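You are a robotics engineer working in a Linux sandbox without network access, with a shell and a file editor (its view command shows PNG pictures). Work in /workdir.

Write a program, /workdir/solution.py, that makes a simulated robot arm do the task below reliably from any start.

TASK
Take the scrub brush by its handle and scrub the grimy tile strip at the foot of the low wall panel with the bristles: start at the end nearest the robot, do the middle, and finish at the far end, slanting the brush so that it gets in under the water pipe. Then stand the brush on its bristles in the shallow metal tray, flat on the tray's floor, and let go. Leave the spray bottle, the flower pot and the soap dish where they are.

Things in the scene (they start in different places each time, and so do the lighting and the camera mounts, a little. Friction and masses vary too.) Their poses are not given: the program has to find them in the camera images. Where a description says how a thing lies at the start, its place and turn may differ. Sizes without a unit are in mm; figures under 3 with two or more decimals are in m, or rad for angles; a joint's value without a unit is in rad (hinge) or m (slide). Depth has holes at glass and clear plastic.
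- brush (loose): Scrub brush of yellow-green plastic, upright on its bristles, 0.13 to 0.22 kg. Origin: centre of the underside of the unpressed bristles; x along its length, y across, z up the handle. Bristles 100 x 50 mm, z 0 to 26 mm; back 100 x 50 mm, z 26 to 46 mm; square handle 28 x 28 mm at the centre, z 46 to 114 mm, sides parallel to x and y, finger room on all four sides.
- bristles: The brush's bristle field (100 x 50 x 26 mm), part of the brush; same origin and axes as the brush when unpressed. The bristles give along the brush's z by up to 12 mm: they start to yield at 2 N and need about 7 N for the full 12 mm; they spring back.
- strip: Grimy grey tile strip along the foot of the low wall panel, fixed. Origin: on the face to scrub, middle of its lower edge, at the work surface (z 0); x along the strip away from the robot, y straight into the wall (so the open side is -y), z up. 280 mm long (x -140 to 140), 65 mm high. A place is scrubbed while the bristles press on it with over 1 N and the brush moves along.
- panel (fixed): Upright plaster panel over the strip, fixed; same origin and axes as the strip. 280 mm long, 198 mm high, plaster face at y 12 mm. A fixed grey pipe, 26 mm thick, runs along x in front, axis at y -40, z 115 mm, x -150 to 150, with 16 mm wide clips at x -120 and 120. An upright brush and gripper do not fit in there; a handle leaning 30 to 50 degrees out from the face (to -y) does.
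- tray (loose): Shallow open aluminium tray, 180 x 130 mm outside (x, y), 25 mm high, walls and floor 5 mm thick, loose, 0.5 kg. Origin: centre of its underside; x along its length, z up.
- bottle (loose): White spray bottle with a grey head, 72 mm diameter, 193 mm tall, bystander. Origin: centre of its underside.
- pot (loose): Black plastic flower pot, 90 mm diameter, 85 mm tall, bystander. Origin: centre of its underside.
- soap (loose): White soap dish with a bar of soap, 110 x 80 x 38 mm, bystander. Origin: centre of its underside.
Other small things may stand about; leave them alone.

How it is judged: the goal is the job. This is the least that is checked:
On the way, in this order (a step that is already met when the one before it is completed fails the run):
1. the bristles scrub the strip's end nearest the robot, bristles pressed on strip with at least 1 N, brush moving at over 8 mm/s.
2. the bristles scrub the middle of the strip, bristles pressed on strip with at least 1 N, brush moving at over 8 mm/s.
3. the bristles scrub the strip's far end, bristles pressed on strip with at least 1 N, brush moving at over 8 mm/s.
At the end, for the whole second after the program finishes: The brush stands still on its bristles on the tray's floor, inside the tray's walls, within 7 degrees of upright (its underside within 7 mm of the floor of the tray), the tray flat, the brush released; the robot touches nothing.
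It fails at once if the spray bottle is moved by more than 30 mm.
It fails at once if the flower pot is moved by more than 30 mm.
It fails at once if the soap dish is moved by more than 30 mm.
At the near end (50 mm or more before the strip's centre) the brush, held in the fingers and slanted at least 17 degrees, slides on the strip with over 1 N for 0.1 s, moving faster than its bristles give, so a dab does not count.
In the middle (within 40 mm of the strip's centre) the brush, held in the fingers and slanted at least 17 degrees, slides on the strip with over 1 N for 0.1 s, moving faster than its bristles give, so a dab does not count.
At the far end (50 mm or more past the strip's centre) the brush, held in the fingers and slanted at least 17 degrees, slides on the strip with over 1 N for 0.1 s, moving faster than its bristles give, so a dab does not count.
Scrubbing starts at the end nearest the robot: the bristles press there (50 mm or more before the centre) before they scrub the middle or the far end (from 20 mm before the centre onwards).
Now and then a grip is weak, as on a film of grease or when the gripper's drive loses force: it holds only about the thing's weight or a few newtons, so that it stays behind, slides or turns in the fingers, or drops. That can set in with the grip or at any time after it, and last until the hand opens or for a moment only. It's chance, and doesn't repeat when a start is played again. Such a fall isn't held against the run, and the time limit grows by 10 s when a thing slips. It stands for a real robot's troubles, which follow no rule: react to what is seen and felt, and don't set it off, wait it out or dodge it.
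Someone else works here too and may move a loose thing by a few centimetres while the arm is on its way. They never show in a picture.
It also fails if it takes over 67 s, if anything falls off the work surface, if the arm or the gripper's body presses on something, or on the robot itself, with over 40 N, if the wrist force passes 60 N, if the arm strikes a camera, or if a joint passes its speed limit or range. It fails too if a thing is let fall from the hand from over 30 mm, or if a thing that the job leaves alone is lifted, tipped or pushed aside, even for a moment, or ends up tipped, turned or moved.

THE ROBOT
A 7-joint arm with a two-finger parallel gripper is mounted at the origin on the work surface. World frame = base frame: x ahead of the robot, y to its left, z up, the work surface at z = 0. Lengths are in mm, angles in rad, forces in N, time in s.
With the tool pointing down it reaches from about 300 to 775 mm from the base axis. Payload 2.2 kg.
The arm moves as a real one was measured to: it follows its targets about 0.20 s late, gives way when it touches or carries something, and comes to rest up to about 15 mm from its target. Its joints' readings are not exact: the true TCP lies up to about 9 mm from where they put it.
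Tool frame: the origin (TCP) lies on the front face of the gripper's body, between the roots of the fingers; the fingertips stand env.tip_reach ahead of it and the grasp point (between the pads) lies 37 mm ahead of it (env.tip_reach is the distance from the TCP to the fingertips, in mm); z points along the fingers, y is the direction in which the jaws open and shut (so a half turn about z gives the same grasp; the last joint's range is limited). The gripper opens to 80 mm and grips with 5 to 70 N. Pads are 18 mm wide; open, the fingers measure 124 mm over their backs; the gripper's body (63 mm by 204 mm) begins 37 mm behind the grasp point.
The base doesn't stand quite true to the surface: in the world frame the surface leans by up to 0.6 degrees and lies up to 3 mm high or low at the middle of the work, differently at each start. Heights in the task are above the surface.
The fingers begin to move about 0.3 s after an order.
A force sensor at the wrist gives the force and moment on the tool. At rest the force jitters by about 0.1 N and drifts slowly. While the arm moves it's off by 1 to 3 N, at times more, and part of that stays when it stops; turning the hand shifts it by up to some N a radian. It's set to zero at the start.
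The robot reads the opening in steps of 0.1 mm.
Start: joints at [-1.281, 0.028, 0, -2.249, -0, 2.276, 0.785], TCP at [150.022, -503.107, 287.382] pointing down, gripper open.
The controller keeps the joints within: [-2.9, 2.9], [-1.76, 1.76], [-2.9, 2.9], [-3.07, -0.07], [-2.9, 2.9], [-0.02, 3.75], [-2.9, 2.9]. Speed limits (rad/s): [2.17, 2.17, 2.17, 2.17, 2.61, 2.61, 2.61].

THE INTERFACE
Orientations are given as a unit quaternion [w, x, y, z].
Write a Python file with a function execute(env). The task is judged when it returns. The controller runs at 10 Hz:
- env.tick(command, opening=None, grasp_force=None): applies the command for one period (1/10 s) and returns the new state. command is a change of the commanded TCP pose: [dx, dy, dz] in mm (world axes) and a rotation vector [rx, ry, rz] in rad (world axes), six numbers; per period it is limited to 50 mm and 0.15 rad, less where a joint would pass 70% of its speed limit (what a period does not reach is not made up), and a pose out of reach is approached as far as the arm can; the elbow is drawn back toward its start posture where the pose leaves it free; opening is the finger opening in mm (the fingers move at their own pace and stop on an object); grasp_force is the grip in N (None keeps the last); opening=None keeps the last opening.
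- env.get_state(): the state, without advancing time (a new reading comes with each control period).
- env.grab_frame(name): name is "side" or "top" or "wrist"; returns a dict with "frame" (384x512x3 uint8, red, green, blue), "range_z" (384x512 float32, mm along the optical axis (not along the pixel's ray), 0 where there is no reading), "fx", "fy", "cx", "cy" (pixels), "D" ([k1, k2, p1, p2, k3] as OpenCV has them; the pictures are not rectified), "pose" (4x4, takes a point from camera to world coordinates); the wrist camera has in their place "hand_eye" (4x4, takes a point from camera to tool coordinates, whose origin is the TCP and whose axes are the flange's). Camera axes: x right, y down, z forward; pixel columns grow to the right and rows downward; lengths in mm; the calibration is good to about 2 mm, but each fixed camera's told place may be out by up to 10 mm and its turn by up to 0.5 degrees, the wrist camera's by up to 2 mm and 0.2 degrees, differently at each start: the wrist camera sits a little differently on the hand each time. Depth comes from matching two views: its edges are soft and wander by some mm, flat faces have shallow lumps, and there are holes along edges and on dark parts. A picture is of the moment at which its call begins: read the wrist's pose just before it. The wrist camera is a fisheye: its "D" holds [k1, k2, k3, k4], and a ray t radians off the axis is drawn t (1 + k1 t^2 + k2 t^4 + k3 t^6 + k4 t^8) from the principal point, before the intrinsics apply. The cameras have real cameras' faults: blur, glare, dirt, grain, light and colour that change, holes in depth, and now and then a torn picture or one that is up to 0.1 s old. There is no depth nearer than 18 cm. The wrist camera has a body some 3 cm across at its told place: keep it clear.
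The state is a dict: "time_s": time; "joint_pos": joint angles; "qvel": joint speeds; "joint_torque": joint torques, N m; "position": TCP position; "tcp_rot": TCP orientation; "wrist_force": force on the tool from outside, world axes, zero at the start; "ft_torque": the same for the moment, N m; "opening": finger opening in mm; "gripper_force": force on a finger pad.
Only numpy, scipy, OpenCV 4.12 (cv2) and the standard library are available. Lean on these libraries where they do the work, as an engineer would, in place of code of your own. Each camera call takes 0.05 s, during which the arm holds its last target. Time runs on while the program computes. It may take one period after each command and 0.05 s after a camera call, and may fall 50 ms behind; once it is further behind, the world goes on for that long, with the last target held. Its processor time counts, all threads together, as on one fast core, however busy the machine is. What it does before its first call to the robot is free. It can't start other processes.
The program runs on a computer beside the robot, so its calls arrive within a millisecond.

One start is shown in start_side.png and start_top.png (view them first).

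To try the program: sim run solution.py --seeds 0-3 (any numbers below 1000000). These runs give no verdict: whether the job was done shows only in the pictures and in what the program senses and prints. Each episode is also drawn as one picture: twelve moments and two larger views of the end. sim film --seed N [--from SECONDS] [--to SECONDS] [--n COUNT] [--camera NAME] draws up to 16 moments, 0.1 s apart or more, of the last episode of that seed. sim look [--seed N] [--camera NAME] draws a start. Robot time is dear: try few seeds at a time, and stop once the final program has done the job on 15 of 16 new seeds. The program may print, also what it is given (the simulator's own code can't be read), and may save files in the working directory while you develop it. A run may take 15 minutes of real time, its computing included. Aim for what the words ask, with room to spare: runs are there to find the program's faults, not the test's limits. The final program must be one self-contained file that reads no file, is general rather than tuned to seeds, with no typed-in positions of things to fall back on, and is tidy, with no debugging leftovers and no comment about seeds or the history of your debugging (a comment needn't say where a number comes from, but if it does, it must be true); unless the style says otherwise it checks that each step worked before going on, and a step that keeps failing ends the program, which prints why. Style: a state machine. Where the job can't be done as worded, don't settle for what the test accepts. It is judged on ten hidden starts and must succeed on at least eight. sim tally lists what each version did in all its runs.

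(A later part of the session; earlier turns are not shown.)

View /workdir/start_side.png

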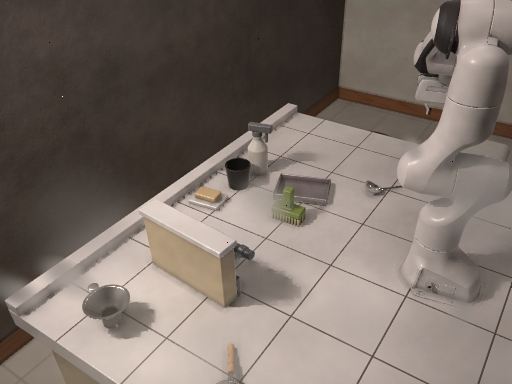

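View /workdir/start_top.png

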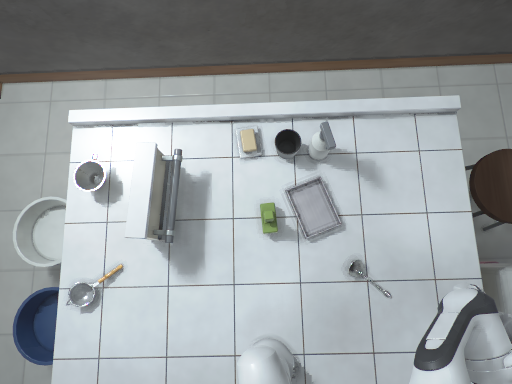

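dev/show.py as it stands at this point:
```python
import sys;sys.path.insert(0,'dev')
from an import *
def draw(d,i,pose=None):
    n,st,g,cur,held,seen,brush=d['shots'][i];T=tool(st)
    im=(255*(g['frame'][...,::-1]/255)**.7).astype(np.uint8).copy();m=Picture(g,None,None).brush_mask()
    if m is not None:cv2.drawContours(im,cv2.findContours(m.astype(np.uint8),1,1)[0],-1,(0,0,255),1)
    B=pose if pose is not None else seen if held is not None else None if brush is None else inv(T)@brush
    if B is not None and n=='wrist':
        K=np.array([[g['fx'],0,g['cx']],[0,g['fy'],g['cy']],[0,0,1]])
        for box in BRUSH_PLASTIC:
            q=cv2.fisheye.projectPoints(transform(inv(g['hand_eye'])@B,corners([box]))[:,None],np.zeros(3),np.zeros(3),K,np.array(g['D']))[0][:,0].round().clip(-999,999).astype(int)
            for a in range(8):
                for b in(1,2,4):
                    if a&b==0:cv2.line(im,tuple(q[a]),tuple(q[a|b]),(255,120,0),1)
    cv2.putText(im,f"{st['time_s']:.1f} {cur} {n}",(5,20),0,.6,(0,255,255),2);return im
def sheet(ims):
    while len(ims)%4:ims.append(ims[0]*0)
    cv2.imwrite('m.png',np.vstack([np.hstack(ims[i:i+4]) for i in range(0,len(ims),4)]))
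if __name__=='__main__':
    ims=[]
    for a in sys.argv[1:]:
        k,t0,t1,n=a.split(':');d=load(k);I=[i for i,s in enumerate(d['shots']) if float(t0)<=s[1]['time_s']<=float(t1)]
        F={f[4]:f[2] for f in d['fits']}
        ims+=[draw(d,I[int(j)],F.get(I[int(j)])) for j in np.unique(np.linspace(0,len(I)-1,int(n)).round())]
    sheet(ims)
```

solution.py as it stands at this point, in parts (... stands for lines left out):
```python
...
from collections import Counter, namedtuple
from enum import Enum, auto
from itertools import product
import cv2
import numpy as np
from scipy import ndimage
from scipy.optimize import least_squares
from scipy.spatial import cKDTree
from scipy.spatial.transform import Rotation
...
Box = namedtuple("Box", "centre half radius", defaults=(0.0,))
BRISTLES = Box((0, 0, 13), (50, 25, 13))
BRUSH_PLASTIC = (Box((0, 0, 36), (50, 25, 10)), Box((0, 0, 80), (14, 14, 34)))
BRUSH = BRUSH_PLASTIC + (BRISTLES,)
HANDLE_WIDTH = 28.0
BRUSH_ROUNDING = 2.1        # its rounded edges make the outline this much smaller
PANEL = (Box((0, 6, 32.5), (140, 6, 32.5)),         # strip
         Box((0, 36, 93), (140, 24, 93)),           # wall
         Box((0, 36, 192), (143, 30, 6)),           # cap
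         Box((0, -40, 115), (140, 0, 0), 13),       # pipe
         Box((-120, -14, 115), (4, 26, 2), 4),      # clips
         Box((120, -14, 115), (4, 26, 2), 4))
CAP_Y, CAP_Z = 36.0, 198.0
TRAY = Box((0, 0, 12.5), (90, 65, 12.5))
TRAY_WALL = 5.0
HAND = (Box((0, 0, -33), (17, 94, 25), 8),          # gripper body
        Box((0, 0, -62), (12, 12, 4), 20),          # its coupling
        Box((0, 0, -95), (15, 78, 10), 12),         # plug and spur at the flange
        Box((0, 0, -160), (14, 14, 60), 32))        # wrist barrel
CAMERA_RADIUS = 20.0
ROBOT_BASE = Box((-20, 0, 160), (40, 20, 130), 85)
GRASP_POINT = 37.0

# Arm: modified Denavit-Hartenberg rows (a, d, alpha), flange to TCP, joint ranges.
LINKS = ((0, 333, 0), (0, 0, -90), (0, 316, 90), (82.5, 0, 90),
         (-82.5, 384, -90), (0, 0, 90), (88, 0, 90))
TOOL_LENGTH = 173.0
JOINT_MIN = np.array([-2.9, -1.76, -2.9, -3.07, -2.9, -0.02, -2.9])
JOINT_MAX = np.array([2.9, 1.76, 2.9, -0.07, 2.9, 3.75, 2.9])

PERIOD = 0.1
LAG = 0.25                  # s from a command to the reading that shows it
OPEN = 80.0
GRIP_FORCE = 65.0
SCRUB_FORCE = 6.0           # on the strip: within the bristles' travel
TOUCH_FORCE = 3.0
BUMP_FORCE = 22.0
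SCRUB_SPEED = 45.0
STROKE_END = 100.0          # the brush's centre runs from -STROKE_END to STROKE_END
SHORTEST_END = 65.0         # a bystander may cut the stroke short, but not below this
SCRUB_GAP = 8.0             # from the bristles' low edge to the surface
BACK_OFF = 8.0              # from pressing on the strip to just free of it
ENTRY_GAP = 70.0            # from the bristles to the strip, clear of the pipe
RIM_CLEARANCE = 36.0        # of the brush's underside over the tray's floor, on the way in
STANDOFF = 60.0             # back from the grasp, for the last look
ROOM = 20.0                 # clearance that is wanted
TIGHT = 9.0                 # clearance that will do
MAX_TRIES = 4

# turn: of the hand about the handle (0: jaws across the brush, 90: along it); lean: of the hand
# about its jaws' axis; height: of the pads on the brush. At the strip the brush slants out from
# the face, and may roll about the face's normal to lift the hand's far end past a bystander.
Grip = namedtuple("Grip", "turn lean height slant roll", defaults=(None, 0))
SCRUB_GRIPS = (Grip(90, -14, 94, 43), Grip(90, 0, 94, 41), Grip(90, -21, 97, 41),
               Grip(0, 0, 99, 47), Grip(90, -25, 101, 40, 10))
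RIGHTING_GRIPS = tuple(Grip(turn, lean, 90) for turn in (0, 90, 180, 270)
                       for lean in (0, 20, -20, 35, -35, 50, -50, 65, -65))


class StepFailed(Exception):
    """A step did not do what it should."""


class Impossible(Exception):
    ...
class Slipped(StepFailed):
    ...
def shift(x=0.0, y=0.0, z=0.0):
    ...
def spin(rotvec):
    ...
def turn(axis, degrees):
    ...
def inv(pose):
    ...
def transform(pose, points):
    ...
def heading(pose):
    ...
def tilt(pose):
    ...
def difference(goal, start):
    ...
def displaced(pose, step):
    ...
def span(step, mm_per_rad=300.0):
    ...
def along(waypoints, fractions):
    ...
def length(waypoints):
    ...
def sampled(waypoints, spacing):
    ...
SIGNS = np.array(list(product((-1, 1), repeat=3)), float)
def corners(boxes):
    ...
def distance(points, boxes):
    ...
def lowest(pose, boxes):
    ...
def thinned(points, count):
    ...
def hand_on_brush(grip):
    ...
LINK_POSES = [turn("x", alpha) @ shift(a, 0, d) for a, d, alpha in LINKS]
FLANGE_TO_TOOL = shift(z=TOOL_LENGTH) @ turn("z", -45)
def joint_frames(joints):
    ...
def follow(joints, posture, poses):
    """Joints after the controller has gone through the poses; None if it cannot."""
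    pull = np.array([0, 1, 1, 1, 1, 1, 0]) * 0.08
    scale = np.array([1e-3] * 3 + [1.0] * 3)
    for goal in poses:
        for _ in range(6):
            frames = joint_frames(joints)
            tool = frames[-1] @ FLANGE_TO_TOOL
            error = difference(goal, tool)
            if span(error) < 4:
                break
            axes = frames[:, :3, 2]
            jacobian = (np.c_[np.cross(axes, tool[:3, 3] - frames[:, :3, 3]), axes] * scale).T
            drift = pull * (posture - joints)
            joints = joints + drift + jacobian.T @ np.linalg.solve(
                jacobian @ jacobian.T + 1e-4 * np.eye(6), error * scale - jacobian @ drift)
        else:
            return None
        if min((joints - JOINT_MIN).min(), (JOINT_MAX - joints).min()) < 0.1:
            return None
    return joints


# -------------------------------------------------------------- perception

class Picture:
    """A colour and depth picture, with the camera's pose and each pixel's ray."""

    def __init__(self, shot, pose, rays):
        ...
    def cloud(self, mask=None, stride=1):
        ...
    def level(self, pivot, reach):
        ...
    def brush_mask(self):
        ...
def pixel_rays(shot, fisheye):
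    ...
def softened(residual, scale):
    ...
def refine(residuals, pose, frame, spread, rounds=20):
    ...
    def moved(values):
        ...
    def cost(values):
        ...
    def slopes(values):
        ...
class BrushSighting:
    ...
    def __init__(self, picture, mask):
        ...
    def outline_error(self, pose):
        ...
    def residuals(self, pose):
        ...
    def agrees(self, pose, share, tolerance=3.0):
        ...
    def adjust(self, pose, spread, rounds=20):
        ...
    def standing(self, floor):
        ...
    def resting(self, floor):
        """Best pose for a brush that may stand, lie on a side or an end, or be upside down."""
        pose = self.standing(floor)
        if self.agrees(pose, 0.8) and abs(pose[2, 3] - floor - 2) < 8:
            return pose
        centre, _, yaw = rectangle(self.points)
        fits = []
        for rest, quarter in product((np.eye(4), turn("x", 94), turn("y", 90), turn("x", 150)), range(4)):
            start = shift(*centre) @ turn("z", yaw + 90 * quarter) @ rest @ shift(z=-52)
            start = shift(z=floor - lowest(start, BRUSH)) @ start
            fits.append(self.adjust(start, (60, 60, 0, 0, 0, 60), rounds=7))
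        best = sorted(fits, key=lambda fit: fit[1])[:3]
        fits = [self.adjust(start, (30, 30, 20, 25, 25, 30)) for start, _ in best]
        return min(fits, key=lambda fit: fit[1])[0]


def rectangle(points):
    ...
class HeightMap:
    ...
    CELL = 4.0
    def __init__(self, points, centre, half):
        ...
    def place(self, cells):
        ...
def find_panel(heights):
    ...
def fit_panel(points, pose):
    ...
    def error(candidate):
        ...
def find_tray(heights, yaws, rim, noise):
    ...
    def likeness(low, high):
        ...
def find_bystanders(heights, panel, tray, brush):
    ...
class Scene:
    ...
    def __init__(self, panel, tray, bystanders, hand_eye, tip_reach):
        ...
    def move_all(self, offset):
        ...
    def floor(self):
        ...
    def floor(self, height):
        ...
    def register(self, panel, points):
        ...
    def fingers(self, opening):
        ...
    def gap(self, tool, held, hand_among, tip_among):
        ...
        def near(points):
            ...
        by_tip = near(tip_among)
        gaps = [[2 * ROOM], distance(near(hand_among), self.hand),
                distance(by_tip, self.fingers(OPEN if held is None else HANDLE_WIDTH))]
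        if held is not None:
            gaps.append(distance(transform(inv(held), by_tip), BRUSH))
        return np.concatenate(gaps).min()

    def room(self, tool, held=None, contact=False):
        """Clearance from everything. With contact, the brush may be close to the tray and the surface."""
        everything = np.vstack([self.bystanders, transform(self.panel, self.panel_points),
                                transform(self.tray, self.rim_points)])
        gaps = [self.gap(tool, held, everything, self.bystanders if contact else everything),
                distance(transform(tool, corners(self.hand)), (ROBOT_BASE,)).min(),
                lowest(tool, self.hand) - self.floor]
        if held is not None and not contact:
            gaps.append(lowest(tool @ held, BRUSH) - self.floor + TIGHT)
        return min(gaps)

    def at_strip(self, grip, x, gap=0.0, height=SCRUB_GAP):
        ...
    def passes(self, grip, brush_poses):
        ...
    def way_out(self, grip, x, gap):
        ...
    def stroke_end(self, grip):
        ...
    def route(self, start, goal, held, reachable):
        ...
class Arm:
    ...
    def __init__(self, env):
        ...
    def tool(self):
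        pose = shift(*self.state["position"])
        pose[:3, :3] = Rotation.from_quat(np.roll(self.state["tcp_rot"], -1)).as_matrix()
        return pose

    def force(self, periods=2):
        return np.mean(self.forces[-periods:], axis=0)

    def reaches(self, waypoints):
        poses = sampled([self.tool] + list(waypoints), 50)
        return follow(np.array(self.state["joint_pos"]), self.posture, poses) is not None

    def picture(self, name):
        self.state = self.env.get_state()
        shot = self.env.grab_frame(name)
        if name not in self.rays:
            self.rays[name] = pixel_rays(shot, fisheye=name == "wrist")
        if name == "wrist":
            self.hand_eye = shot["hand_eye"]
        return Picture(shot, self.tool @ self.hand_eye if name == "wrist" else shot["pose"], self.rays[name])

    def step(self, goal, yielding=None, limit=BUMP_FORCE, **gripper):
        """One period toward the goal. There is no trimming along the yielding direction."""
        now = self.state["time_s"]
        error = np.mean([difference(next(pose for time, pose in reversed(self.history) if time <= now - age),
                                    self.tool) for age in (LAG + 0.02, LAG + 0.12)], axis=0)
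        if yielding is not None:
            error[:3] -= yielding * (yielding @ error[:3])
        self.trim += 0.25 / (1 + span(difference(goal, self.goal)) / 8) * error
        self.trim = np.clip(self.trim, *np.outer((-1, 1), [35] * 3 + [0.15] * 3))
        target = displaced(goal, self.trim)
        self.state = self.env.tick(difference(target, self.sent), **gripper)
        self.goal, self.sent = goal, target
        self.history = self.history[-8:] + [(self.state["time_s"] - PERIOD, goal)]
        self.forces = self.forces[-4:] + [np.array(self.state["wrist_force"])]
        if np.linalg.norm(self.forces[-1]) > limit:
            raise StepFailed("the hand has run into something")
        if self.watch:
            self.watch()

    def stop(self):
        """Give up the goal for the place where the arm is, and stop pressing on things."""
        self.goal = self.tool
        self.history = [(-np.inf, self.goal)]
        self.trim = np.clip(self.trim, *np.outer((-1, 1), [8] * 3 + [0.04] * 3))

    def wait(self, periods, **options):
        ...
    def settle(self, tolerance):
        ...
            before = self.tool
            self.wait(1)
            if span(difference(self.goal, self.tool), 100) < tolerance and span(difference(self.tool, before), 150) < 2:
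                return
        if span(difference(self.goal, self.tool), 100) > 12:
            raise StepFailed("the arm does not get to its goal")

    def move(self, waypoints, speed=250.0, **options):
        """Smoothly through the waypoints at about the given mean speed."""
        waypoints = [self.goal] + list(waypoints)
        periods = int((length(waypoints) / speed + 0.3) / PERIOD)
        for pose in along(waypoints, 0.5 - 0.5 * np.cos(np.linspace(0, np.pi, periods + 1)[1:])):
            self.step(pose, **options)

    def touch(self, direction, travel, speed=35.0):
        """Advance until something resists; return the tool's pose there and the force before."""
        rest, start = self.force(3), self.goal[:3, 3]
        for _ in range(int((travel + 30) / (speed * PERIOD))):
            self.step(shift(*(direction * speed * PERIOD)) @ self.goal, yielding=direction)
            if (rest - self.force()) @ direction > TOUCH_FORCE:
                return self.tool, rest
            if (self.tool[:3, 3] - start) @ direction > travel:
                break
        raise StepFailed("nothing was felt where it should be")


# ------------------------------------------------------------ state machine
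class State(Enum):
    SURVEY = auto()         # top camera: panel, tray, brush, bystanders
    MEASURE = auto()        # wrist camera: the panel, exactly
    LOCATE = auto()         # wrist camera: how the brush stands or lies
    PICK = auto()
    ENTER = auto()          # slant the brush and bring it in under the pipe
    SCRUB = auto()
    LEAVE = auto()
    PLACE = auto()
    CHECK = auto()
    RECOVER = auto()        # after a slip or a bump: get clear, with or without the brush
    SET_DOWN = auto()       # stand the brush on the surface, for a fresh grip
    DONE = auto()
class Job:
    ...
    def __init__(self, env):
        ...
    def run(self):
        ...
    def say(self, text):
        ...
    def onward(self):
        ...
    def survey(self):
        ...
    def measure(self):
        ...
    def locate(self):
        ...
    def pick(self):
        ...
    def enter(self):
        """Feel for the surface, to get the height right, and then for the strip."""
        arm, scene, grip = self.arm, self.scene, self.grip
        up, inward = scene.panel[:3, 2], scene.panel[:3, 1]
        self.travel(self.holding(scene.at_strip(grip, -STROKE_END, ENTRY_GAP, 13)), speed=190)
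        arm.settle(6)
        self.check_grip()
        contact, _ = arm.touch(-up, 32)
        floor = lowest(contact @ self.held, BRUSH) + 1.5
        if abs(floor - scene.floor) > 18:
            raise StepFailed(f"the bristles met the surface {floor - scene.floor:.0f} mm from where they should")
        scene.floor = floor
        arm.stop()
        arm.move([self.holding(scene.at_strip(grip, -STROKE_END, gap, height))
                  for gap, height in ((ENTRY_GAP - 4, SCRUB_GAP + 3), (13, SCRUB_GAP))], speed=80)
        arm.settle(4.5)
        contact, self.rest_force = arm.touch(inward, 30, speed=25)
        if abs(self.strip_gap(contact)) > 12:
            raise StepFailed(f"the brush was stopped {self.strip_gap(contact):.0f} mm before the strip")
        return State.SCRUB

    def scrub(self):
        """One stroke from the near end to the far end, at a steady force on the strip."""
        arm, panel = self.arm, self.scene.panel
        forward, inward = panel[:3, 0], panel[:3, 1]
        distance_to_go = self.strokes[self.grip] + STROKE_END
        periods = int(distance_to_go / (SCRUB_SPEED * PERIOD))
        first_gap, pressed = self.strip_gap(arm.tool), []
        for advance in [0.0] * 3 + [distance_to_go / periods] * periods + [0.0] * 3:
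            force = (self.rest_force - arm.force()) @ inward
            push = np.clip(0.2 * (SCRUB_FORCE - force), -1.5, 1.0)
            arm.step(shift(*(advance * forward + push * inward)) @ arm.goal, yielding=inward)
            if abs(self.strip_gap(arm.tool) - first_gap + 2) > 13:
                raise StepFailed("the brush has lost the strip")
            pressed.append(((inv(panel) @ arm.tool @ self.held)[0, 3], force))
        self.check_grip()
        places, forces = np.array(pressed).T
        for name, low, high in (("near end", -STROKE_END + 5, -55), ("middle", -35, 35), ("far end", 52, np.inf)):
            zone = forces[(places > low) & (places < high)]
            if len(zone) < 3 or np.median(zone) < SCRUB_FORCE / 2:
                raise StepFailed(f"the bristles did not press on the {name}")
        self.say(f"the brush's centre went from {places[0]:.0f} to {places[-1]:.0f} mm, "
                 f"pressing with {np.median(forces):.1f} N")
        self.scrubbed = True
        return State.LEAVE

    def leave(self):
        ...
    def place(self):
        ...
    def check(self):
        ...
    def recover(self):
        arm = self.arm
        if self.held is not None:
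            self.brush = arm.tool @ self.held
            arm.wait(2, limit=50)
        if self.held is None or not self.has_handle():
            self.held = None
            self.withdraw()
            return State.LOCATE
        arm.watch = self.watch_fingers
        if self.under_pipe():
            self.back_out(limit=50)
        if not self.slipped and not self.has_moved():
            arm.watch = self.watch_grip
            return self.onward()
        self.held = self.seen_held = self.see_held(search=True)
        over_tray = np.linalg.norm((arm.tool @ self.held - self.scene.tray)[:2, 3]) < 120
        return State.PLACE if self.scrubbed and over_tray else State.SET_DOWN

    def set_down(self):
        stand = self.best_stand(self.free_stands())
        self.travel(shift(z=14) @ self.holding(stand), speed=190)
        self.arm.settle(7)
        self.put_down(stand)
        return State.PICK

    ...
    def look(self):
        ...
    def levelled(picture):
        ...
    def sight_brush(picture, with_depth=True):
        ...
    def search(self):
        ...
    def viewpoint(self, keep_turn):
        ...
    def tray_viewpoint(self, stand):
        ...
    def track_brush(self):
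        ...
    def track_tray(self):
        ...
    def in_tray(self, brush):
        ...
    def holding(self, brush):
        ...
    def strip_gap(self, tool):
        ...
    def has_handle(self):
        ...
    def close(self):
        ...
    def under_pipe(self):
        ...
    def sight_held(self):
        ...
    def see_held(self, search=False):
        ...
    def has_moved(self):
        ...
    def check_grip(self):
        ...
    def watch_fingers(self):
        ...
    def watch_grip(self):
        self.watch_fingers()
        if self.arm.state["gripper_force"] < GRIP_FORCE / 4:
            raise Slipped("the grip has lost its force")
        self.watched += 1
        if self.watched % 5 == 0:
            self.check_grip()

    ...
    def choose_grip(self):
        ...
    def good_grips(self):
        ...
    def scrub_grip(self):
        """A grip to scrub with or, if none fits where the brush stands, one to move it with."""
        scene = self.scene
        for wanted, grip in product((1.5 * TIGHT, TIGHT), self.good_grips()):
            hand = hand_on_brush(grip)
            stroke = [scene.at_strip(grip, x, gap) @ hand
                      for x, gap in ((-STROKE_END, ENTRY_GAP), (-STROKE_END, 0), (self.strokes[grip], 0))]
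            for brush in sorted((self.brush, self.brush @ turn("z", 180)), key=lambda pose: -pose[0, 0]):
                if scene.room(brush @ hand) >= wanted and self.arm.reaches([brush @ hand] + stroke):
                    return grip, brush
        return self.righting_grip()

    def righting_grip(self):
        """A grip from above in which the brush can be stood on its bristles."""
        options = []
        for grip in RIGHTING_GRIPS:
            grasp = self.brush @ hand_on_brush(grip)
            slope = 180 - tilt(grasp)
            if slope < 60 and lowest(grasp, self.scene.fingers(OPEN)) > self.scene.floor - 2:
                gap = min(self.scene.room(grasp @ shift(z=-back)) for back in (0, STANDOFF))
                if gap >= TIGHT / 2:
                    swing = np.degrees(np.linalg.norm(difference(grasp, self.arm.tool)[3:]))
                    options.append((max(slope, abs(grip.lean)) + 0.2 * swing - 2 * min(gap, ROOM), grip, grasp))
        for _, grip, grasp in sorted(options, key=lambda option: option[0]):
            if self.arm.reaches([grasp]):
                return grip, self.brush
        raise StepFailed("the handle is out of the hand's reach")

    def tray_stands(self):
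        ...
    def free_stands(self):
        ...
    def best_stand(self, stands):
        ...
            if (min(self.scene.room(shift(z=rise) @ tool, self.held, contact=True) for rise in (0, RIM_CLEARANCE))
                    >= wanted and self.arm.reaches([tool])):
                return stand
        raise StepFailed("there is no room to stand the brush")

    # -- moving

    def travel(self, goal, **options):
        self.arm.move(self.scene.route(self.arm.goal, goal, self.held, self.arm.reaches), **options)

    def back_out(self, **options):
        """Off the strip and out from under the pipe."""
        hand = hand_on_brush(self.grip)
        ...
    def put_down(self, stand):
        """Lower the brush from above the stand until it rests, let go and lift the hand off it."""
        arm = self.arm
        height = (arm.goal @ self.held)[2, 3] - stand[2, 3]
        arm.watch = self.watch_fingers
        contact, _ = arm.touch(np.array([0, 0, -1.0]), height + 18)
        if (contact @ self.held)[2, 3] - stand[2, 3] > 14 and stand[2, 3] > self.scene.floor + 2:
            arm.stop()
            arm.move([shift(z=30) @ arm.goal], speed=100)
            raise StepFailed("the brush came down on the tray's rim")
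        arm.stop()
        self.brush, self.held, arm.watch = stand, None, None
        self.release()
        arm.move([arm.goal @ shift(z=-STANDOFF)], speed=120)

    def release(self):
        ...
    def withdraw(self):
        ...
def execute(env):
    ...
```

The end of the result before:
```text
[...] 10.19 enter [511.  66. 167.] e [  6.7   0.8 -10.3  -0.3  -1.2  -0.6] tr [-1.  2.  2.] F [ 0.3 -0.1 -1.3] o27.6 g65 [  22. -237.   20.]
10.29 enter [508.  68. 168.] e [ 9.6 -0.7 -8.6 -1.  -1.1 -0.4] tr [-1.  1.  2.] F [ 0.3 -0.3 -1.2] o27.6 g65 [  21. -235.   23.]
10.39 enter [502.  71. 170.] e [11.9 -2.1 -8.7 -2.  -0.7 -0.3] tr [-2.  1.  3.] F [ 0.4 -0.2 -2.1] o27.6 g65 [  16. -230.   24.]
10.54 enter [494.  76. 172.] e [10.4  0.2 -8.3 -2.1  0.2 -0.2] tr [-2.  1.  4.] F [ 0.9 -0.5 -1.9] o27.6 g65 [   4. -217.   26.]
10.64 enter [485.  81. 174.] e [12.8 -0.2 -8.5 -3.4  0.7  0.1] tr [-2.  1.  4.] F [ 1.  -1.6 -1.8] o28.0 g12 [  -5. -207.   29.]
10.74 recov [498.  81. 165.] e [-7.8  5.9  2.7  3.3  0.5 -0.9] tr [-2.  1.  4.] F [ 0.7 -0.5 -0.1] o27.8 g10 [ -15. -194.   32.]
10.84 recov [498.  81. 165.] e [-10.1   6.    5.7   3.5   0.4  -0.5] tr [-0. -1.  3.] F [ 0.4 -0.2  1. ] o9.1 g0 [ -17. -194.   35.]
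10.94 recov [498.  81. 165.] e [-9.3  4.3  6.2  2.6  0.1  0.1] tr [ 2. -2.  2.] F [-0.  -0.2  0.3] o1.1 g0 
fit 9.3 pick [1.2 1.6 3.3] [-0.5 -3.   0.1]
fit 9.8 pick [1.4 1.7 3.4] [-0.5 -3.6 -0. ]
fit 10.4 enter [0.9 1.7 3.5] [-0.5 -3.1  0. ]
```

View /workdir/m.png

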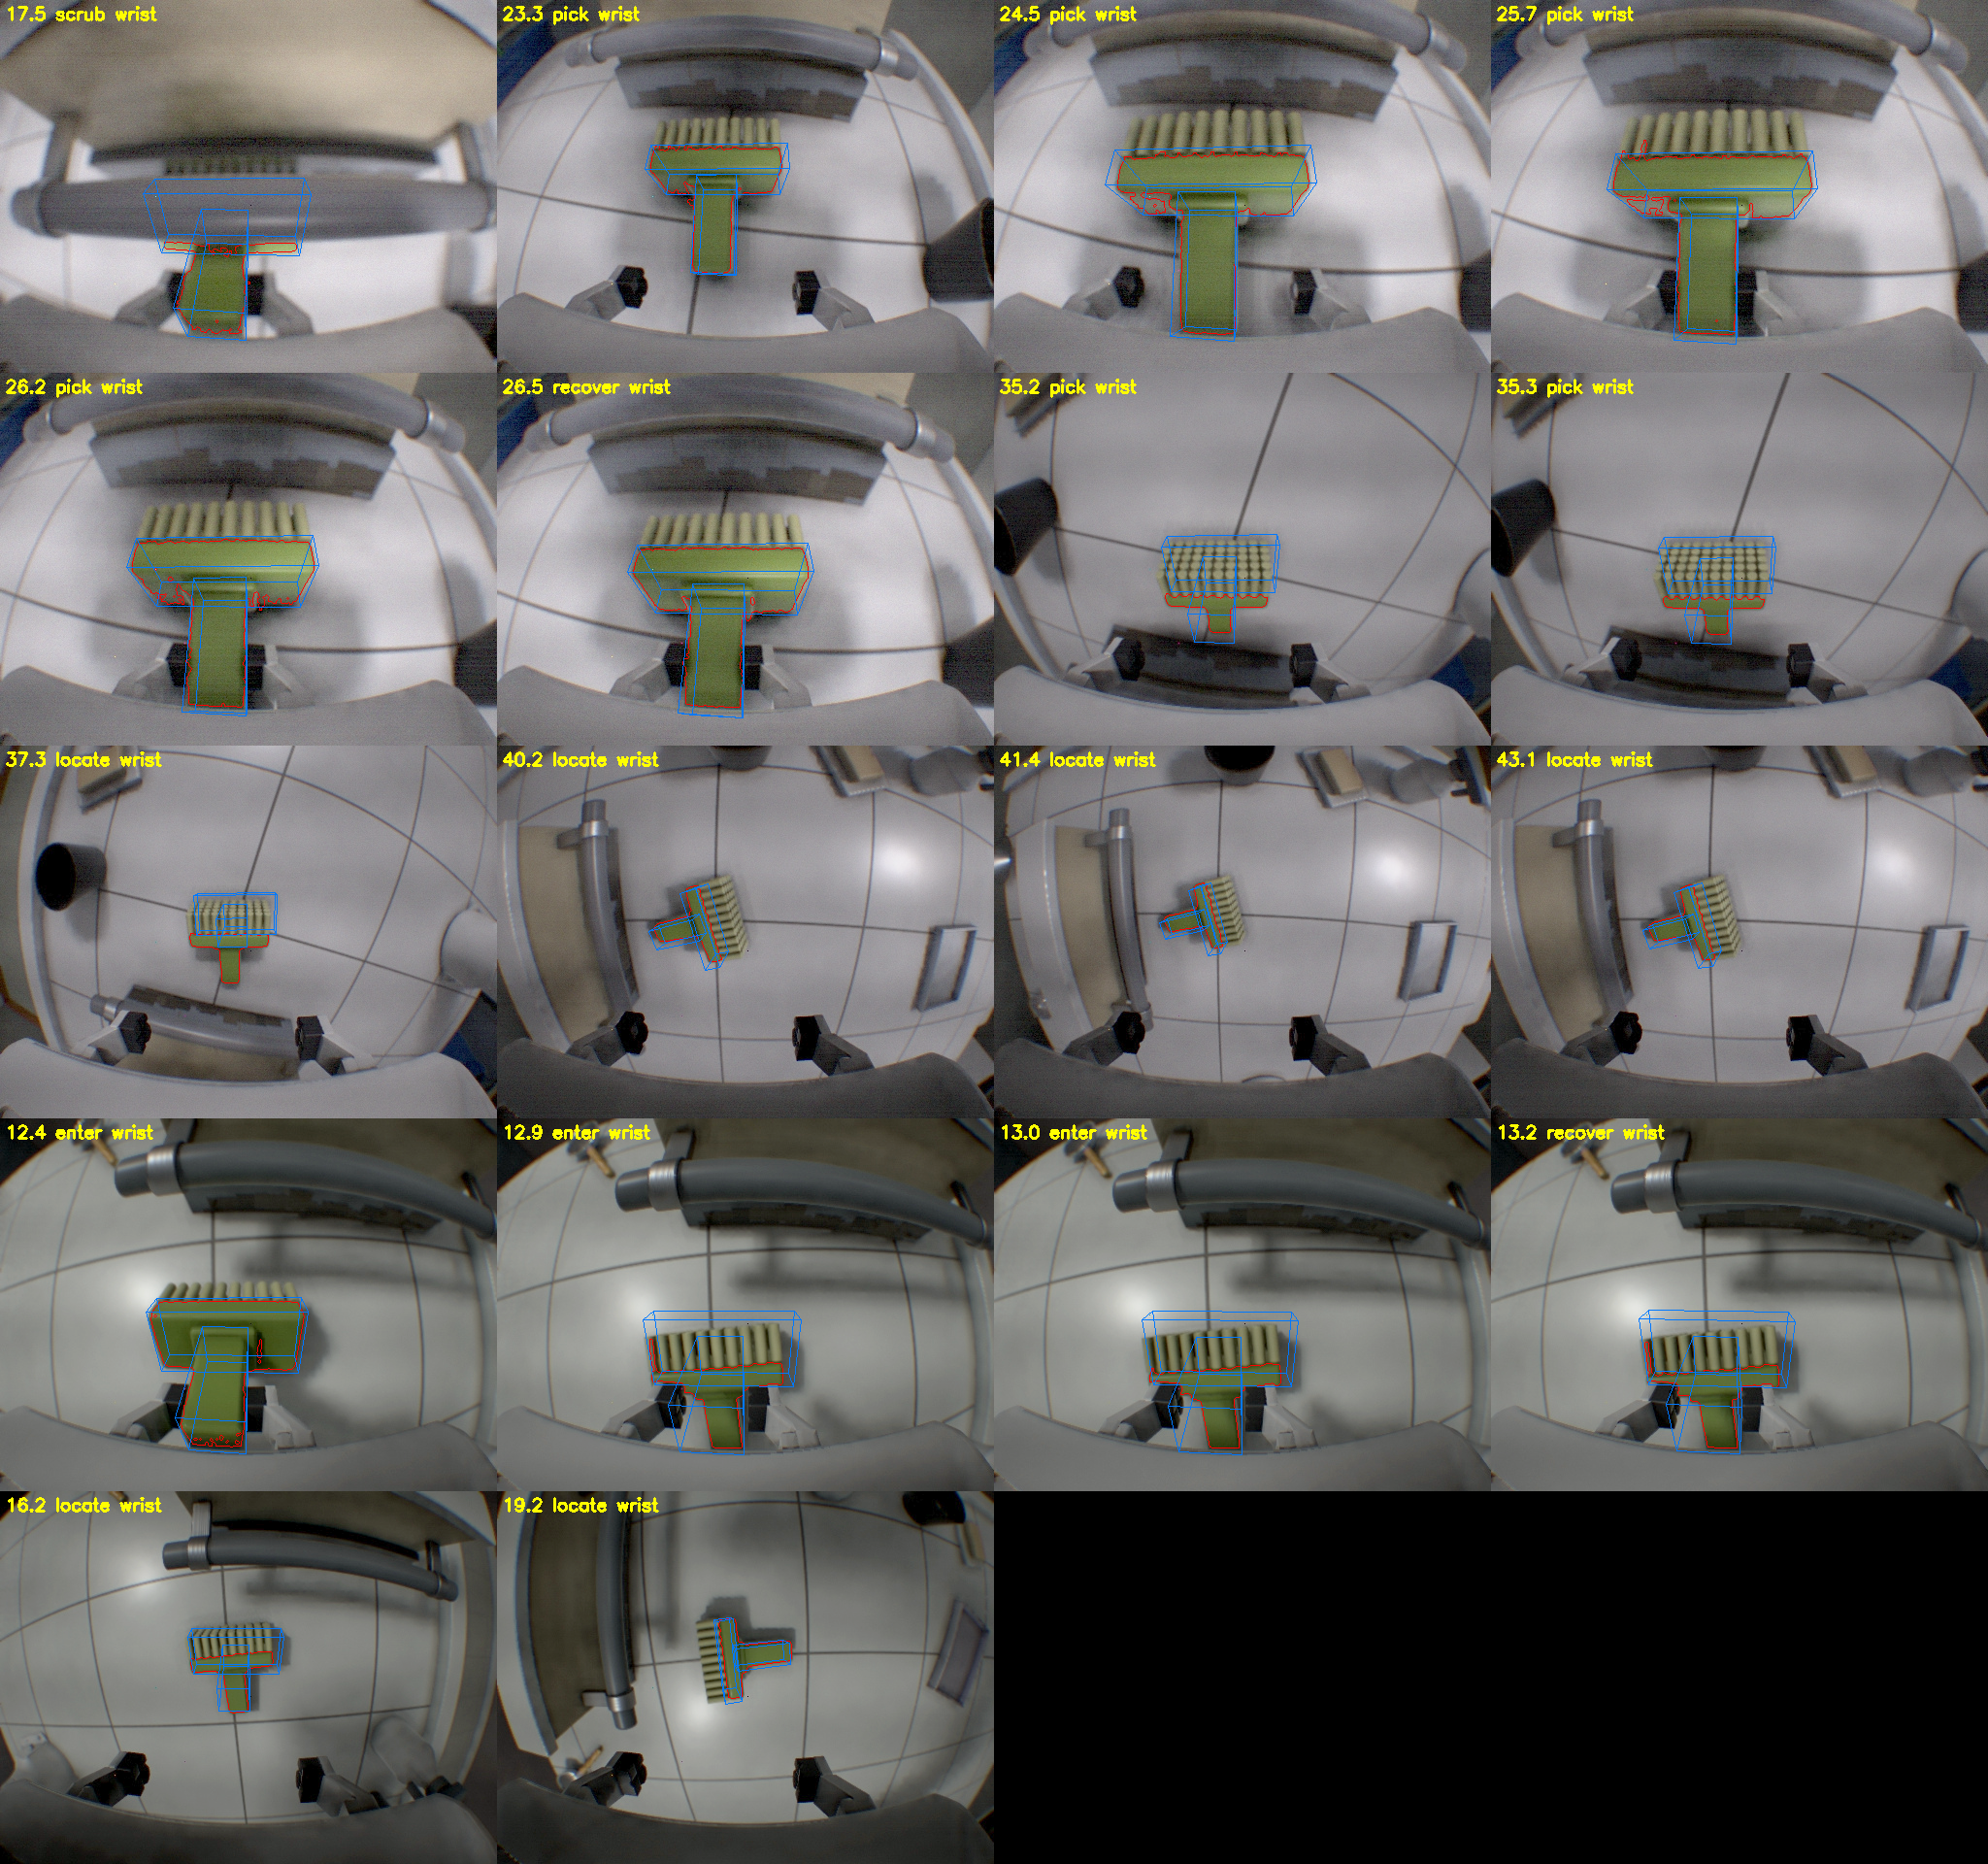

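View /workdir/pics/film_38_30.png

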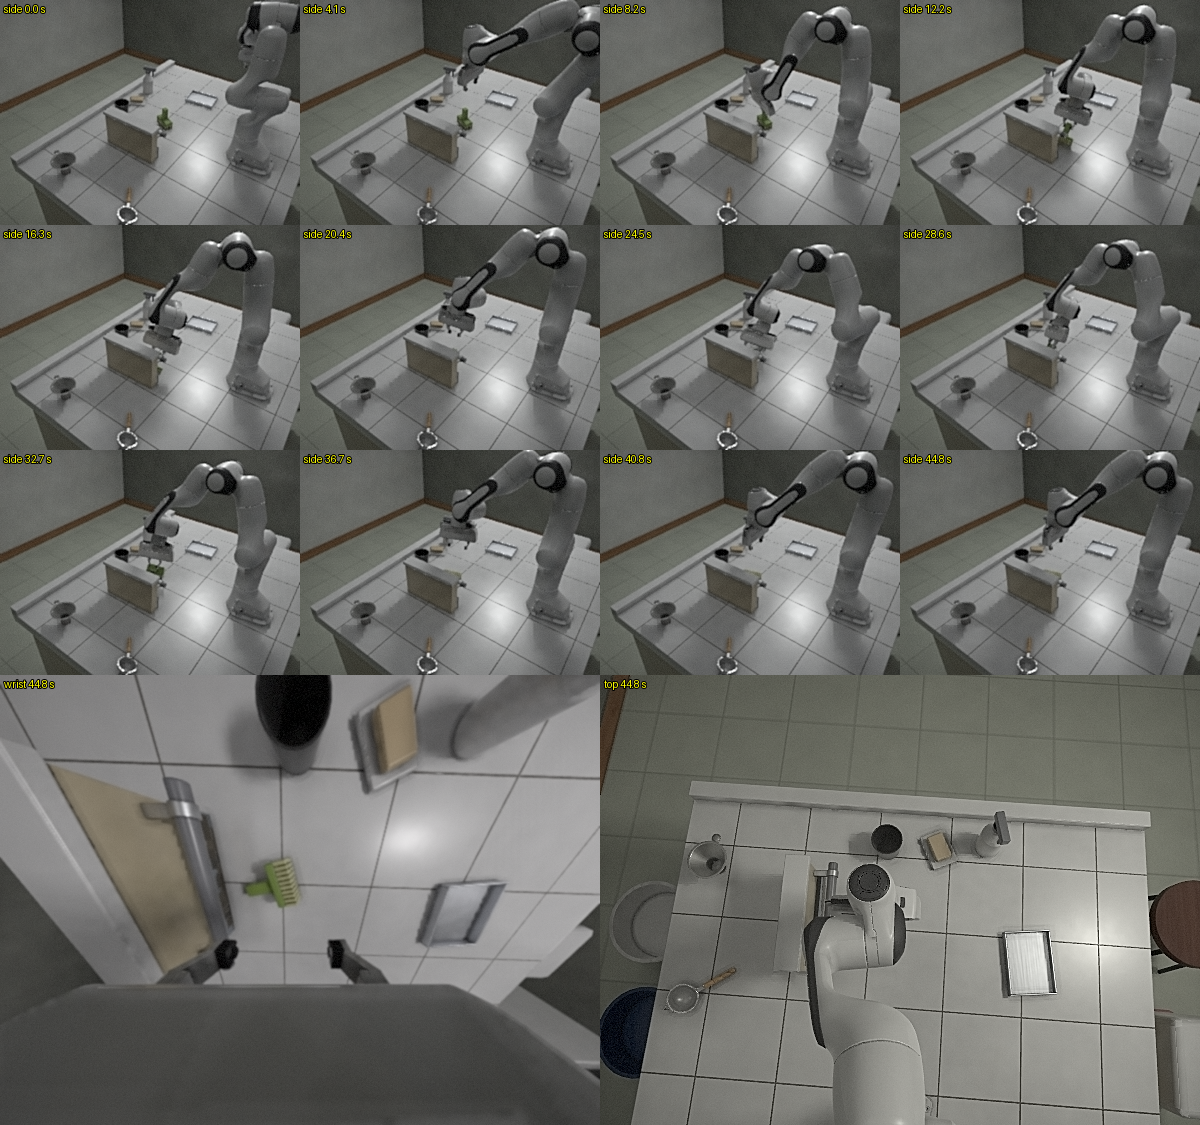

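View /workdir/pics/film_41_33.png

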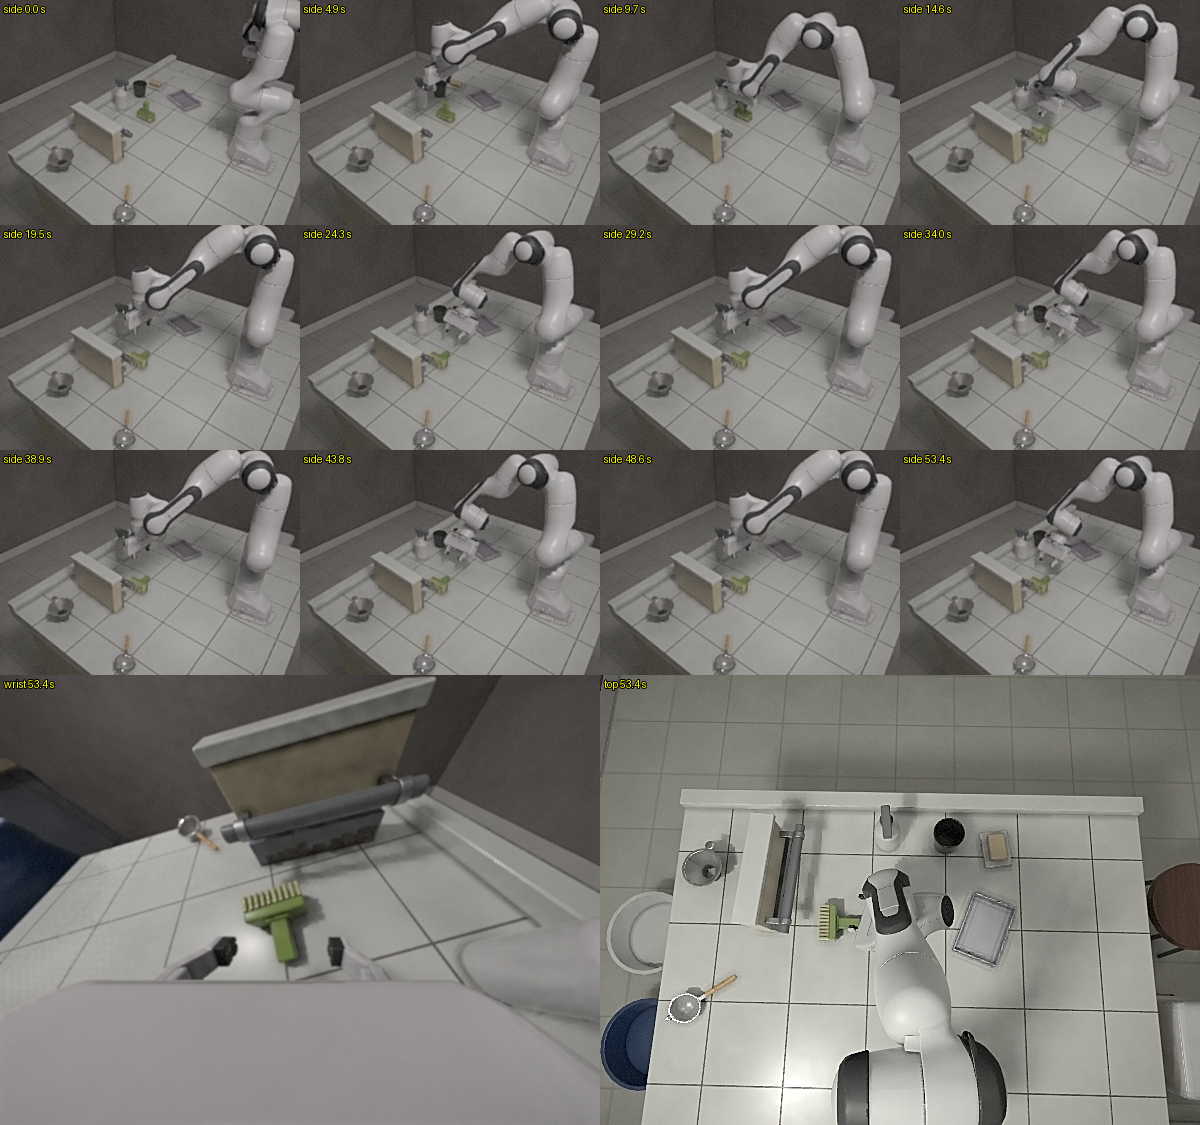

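```bash
cd /workdir; python3 - <<'E'
exec(open('dev/ed.py').read())
rep("JOINT_MAX = np.array([2.9, 1.76, 2.9, -0.07, 2.9, 3.75, 2.9])\n","JOINT_MAX = np.array([2.9, 1.76, 2.9, -0.07, 2.9, 3.75, 2.9])\nJOINT_SPEED = 0.55 * np.array([2.17] * 4 + [2.61] * 3)      # the controller clips at 0.7\nWRIST_RADIUS = 58.0\n")
rep('''    """Joints after the controller has gone through the poses; None if it cannot."""
''','''    """The joints at each of the poses as the controller goes through them; None if it cannot."""
    track = []
''')
rep('''            return None
    return joints
''','''            return None
        track.append(joints)
    return np.array(track)


def wrist_points(joints):
    """Centres of spheres that cover the wrist's housing and the forearm next to it."""
    frames = joint_frames(joints)
    centre, forearm, across = frames[4, :3, 3], frames[4, :3, 2], frames[5, :3, 2]
    return [centre + side * across - back * forearm for side in (-70, 0, 70) for back in (0, 110)]
''')
between('    def reaches(self','    def picture(self','''    def joints_through(self, poses):
        return follow(np.array(self.state["joint_pos"]), self.posture, poses)

''')
rep("self.trim = np.clip(self.trim, *np.outer((-1, 1), [35] * 3 + [0.15] * 3))","self.trim = np.clip(self.trim, *np.outer((-1, 1), [70] * 3 + [0.4] * 3))")
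rep('''        """Give up the goal for the place where the arm is, and stop pressing on things."""''','''        """Give up the goal for the place where the arm is."""''')
rep('''        self.trim = np.clip(self.trim, *np.outer((-1, 1), [8] * 3 + [0.04] * 3))
''','')
between('    def move(self','    def touch(','''    def move(self, waypoints, speed=250.0, **options):
        """Smoothly through the waypoints at about the given mean speed, or slower where a joint needs it."""
        waypoints = [self.goal] + list(waypoints)
        poses = sampled(waypoints, 30)
        times = np.full(len(poses) - 1, (length(waypoints) + 1) / speed / (len(poses) - 1))
        track = self.joints_through(poses)
        if track is not None:
            times = np.maximum(times, np.pi / 2 * (np.abs(np.diff(track, axis=0)) / JOINT_SPEED).max(axis=1))
        phases = np.linspace(0, np.pi, int((times.sum() + 0.3) / PERIOD) + 1)[1:]
        fractions = np.interp(times.sum() * (1 - np.cos(phases)) / 2, np.r_[0, np.cumsum(times)],
                              np.linspace(0, 1, len(poses)))
        for pose in along(waypoints, fractions):
            self.step(pose, **options)

''')
rep('''    def room(self, tool, held=None, contact=False):
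        """Clearance from everything. With contact, the brush may be close to the tray and the surface."""
        everything = np.vstack([self.bystanders, transform(self.panel, self.panel_points),
                                transform(self.tray, self.rim_points)])
''','''    def everything(self):
        return np.vstack([self.bystanders, transform(self.panel, self.panel_points),
                          transform(self.tray, self.rim_points)])

    def wrist_is_clear(self, track):
        centres = np.vstack([wrist_points(joints) for joints in track])
        everything = self.everything()
        tall = cKDTree(everything[everything[:, 2] > 70])
        return min(tall.query(centres)[0].min(), centres[:, 2].min() - self.floor) > WRIST_RADIUS

    def room(self, tool, held=None, contact=False):
        """Clearance from everything. With contact, the brush may be close to the tray and the surface."""
        everything = self.everything()
''')
rep("self.arm.reaches(","self.reaches(");rep("self.held, self.arm.reaches)","self.held, self.reaches)")
rep('''    def travel(self, goal''','''    def reaches(self, waypoints):
        track = self.arm.joints_through(sampled([self.arm.goal] + waypoints, 50))
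        return track is not None and self.scene.wrist_is_clear(track[1:])

    def travel(self, goal''')
rep("(0, 20, -20, 35, -35, 50, -50, 65, -65)","(0, 20, -20, 35, -35, 50, -50, 65, -65, 80, -80)")
rep('turn("x", 94)','turn("x", 98)')
between('''        arm.watch = self.watch_fingers
        if self.under_pipe():''','    def set_down(self)','''        arm.watch = self.watch_fingers
        if self.under_pipe():
            self.back_out(limit=50)
        self.slipped = self.slipped or self.has_moved()
        if self.slipped:
            self.held = self.seen_held = self.see_held(search=True)
        arm.watch = self.watch_grip
        over_tray = np.linalg.norm((arm.tool @ self.held - self.scene.tray)[:2, 3]) < 120
        return State.SET_DOWN if self.slipped and not (self.scrubbed and over_tray) else self.onward()

''')
rep('''if self.arm.state["gripper_force"] < GRIP_FORCE / 4:''','''if self.arm.state["gripper_force"] < GRIP_FORCE / 4 and not self.slipped:''')
rep('''        arm.watch = self.watch_fingers
        contact, _''','''        self.check_grip()
        arm.watch = self.watch_fingers
        contact, _''')
rep("MAX_TRIES = 4","MAX_TRIES = 6")
rep("first_gap + 2) > 13","first_gap + 2) > 10")
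save()
E
cat > dev/rest.py <<'E'
import sys,time;sys.path.insert(0,'dev')
from show import *
ims=[]
for k in sys.argv[1:]:
    d=load(k);rays=pixel_rays([s[2] for s in d['shots'] if s[0]=='wrist'][0],True)
    for i,(n,st,g,cur,held,seen,brush) in enumerate(d['shots']):
        if cur!='locate' or n!='wrist':continue
        T=tool(st);p=Picture(g,T@g['hand_eye'],rays);f=p.level(T[:3,3],300)
        if f is None or p.brush_mask() is None: continue
        s=BrushSighting(p,p.brush_mask());t=time.process_time();B=s.resting(f);e=s.outline_error(B)
        print(k,round(st['time_s'],1),len(s.points),'in %.2f out %.2f'%(np.mean(abs(e)<3),np.mean(e>6)),B[:3,3],'tilt',round(tilt(B)),'low',round(lowest(B,BRUSH)-f,1),'t',round(time.process_time()-t,2))
        if tilt(B)>5:ims.append(draw(d,i,g['hand_eye']@inv(p.pose)@B))
sheet(ims[:12])
E
export OMP_NUM_THREADS=1 OPENBLAS_NUM_THREADS=1; python3 dev/rest.py 13 16 15 8
```

View /workdir/m.png

```text
13 3.9 79 in 1.00 out 0.00 [442.4  13.9  -0.8] tilt 0 low 0.2 t 0.02
13 21.1 79 in 0.75 out 0.00 [465.4 171.4  26.9] tilt 96 low -2.5 t 0.37
13 37.3 77 in 0.69 out 0.00 [477.5  79.5  30.4] tilt 99 low -0.4 t 0.34
13 39.6 78 in 0.68 out 0.00 [477.4  77.2  30.5] tilt 99 low -0.9 t 0.37
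13 40.2 80 in 0.70 out 0.00 [477.5  77.4  30.2] tilt 99 low -0.7 t 0.4
13 41.4 78 in 0.70 out 0.00 [476.6  77.3  30. ] tilt 99 low -0.7 t 0.34
13 42.5 80 in 0.70 out 0.00 [477.7  77.9  30. ] tilt 99 low -1.5 t 0.3
13 43.1 78 in 0.69 out 0.00 [478.1  77.2  30.4] tilt 99 low -1.0 t 0.37
16 4.6 78 in 1.00 out 0.00 [551.1  57.   -0.8] tilt 0 low 0.1 t 0.02
16 16.2 77 in 0.69 out 0.00 [475.1 248.2  30.8] tilt 99 low -0.6 t 0.34
16 19.2 79 in 0.97 out 0.00 [474.6 245.8  31.7] tilt 100 low -1.3 t 0.42
16 26.5 79 in 0.69 out 0.00 [475.5 248.4  31. ] tilt 99 low -0.2 t 0.33
16 29.0 80 in 0.98 out 0.00 [474.5 245.6  31.9] tilt 100 low -1.1 t 0.3
16 36.2 80 in 0.70 out 0.00 [475.9 248.   30.5] tilt 99 low -0.5 t 0.31
16 38.6 79 in 0.98 out 0.00 [474.5 246.   31.7] tilt 100 low -0.7 t 0.36
16 45.9 78 in 0.69 out 0.00 [475.7 248.4  30.9] tilt 99 low -0.1 t 0.41
16 48.2 78 in 0.98 out 0.00 [474.6 245.7  31.7] tilt 100 low -1.3 t 0.4
15 4.3 80 in 1.00 out 0.00 [511.7  52.2   6.1] tilt 0 low -0.6 t 0.02
15 12.5 79 in 1.00 out 0.00 [483.1  96.4   5.6] tilt 0 low -0.4 t 0.02
15 35.2 79 in 1.00 out 0.00 [ 541.2 -274.4   11.3] tilt 0 low 4.5 t 0.01
8 4.0 78 in 0.99 out 0.00 [583.6 -22.    6.6] tilt 0 low 0.0 t 0.02
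8 42.5 80 in 1.00 out 0.00 [ 456.3 -322.4   12.9] tilt 0 low 4.7 t 0.02
```

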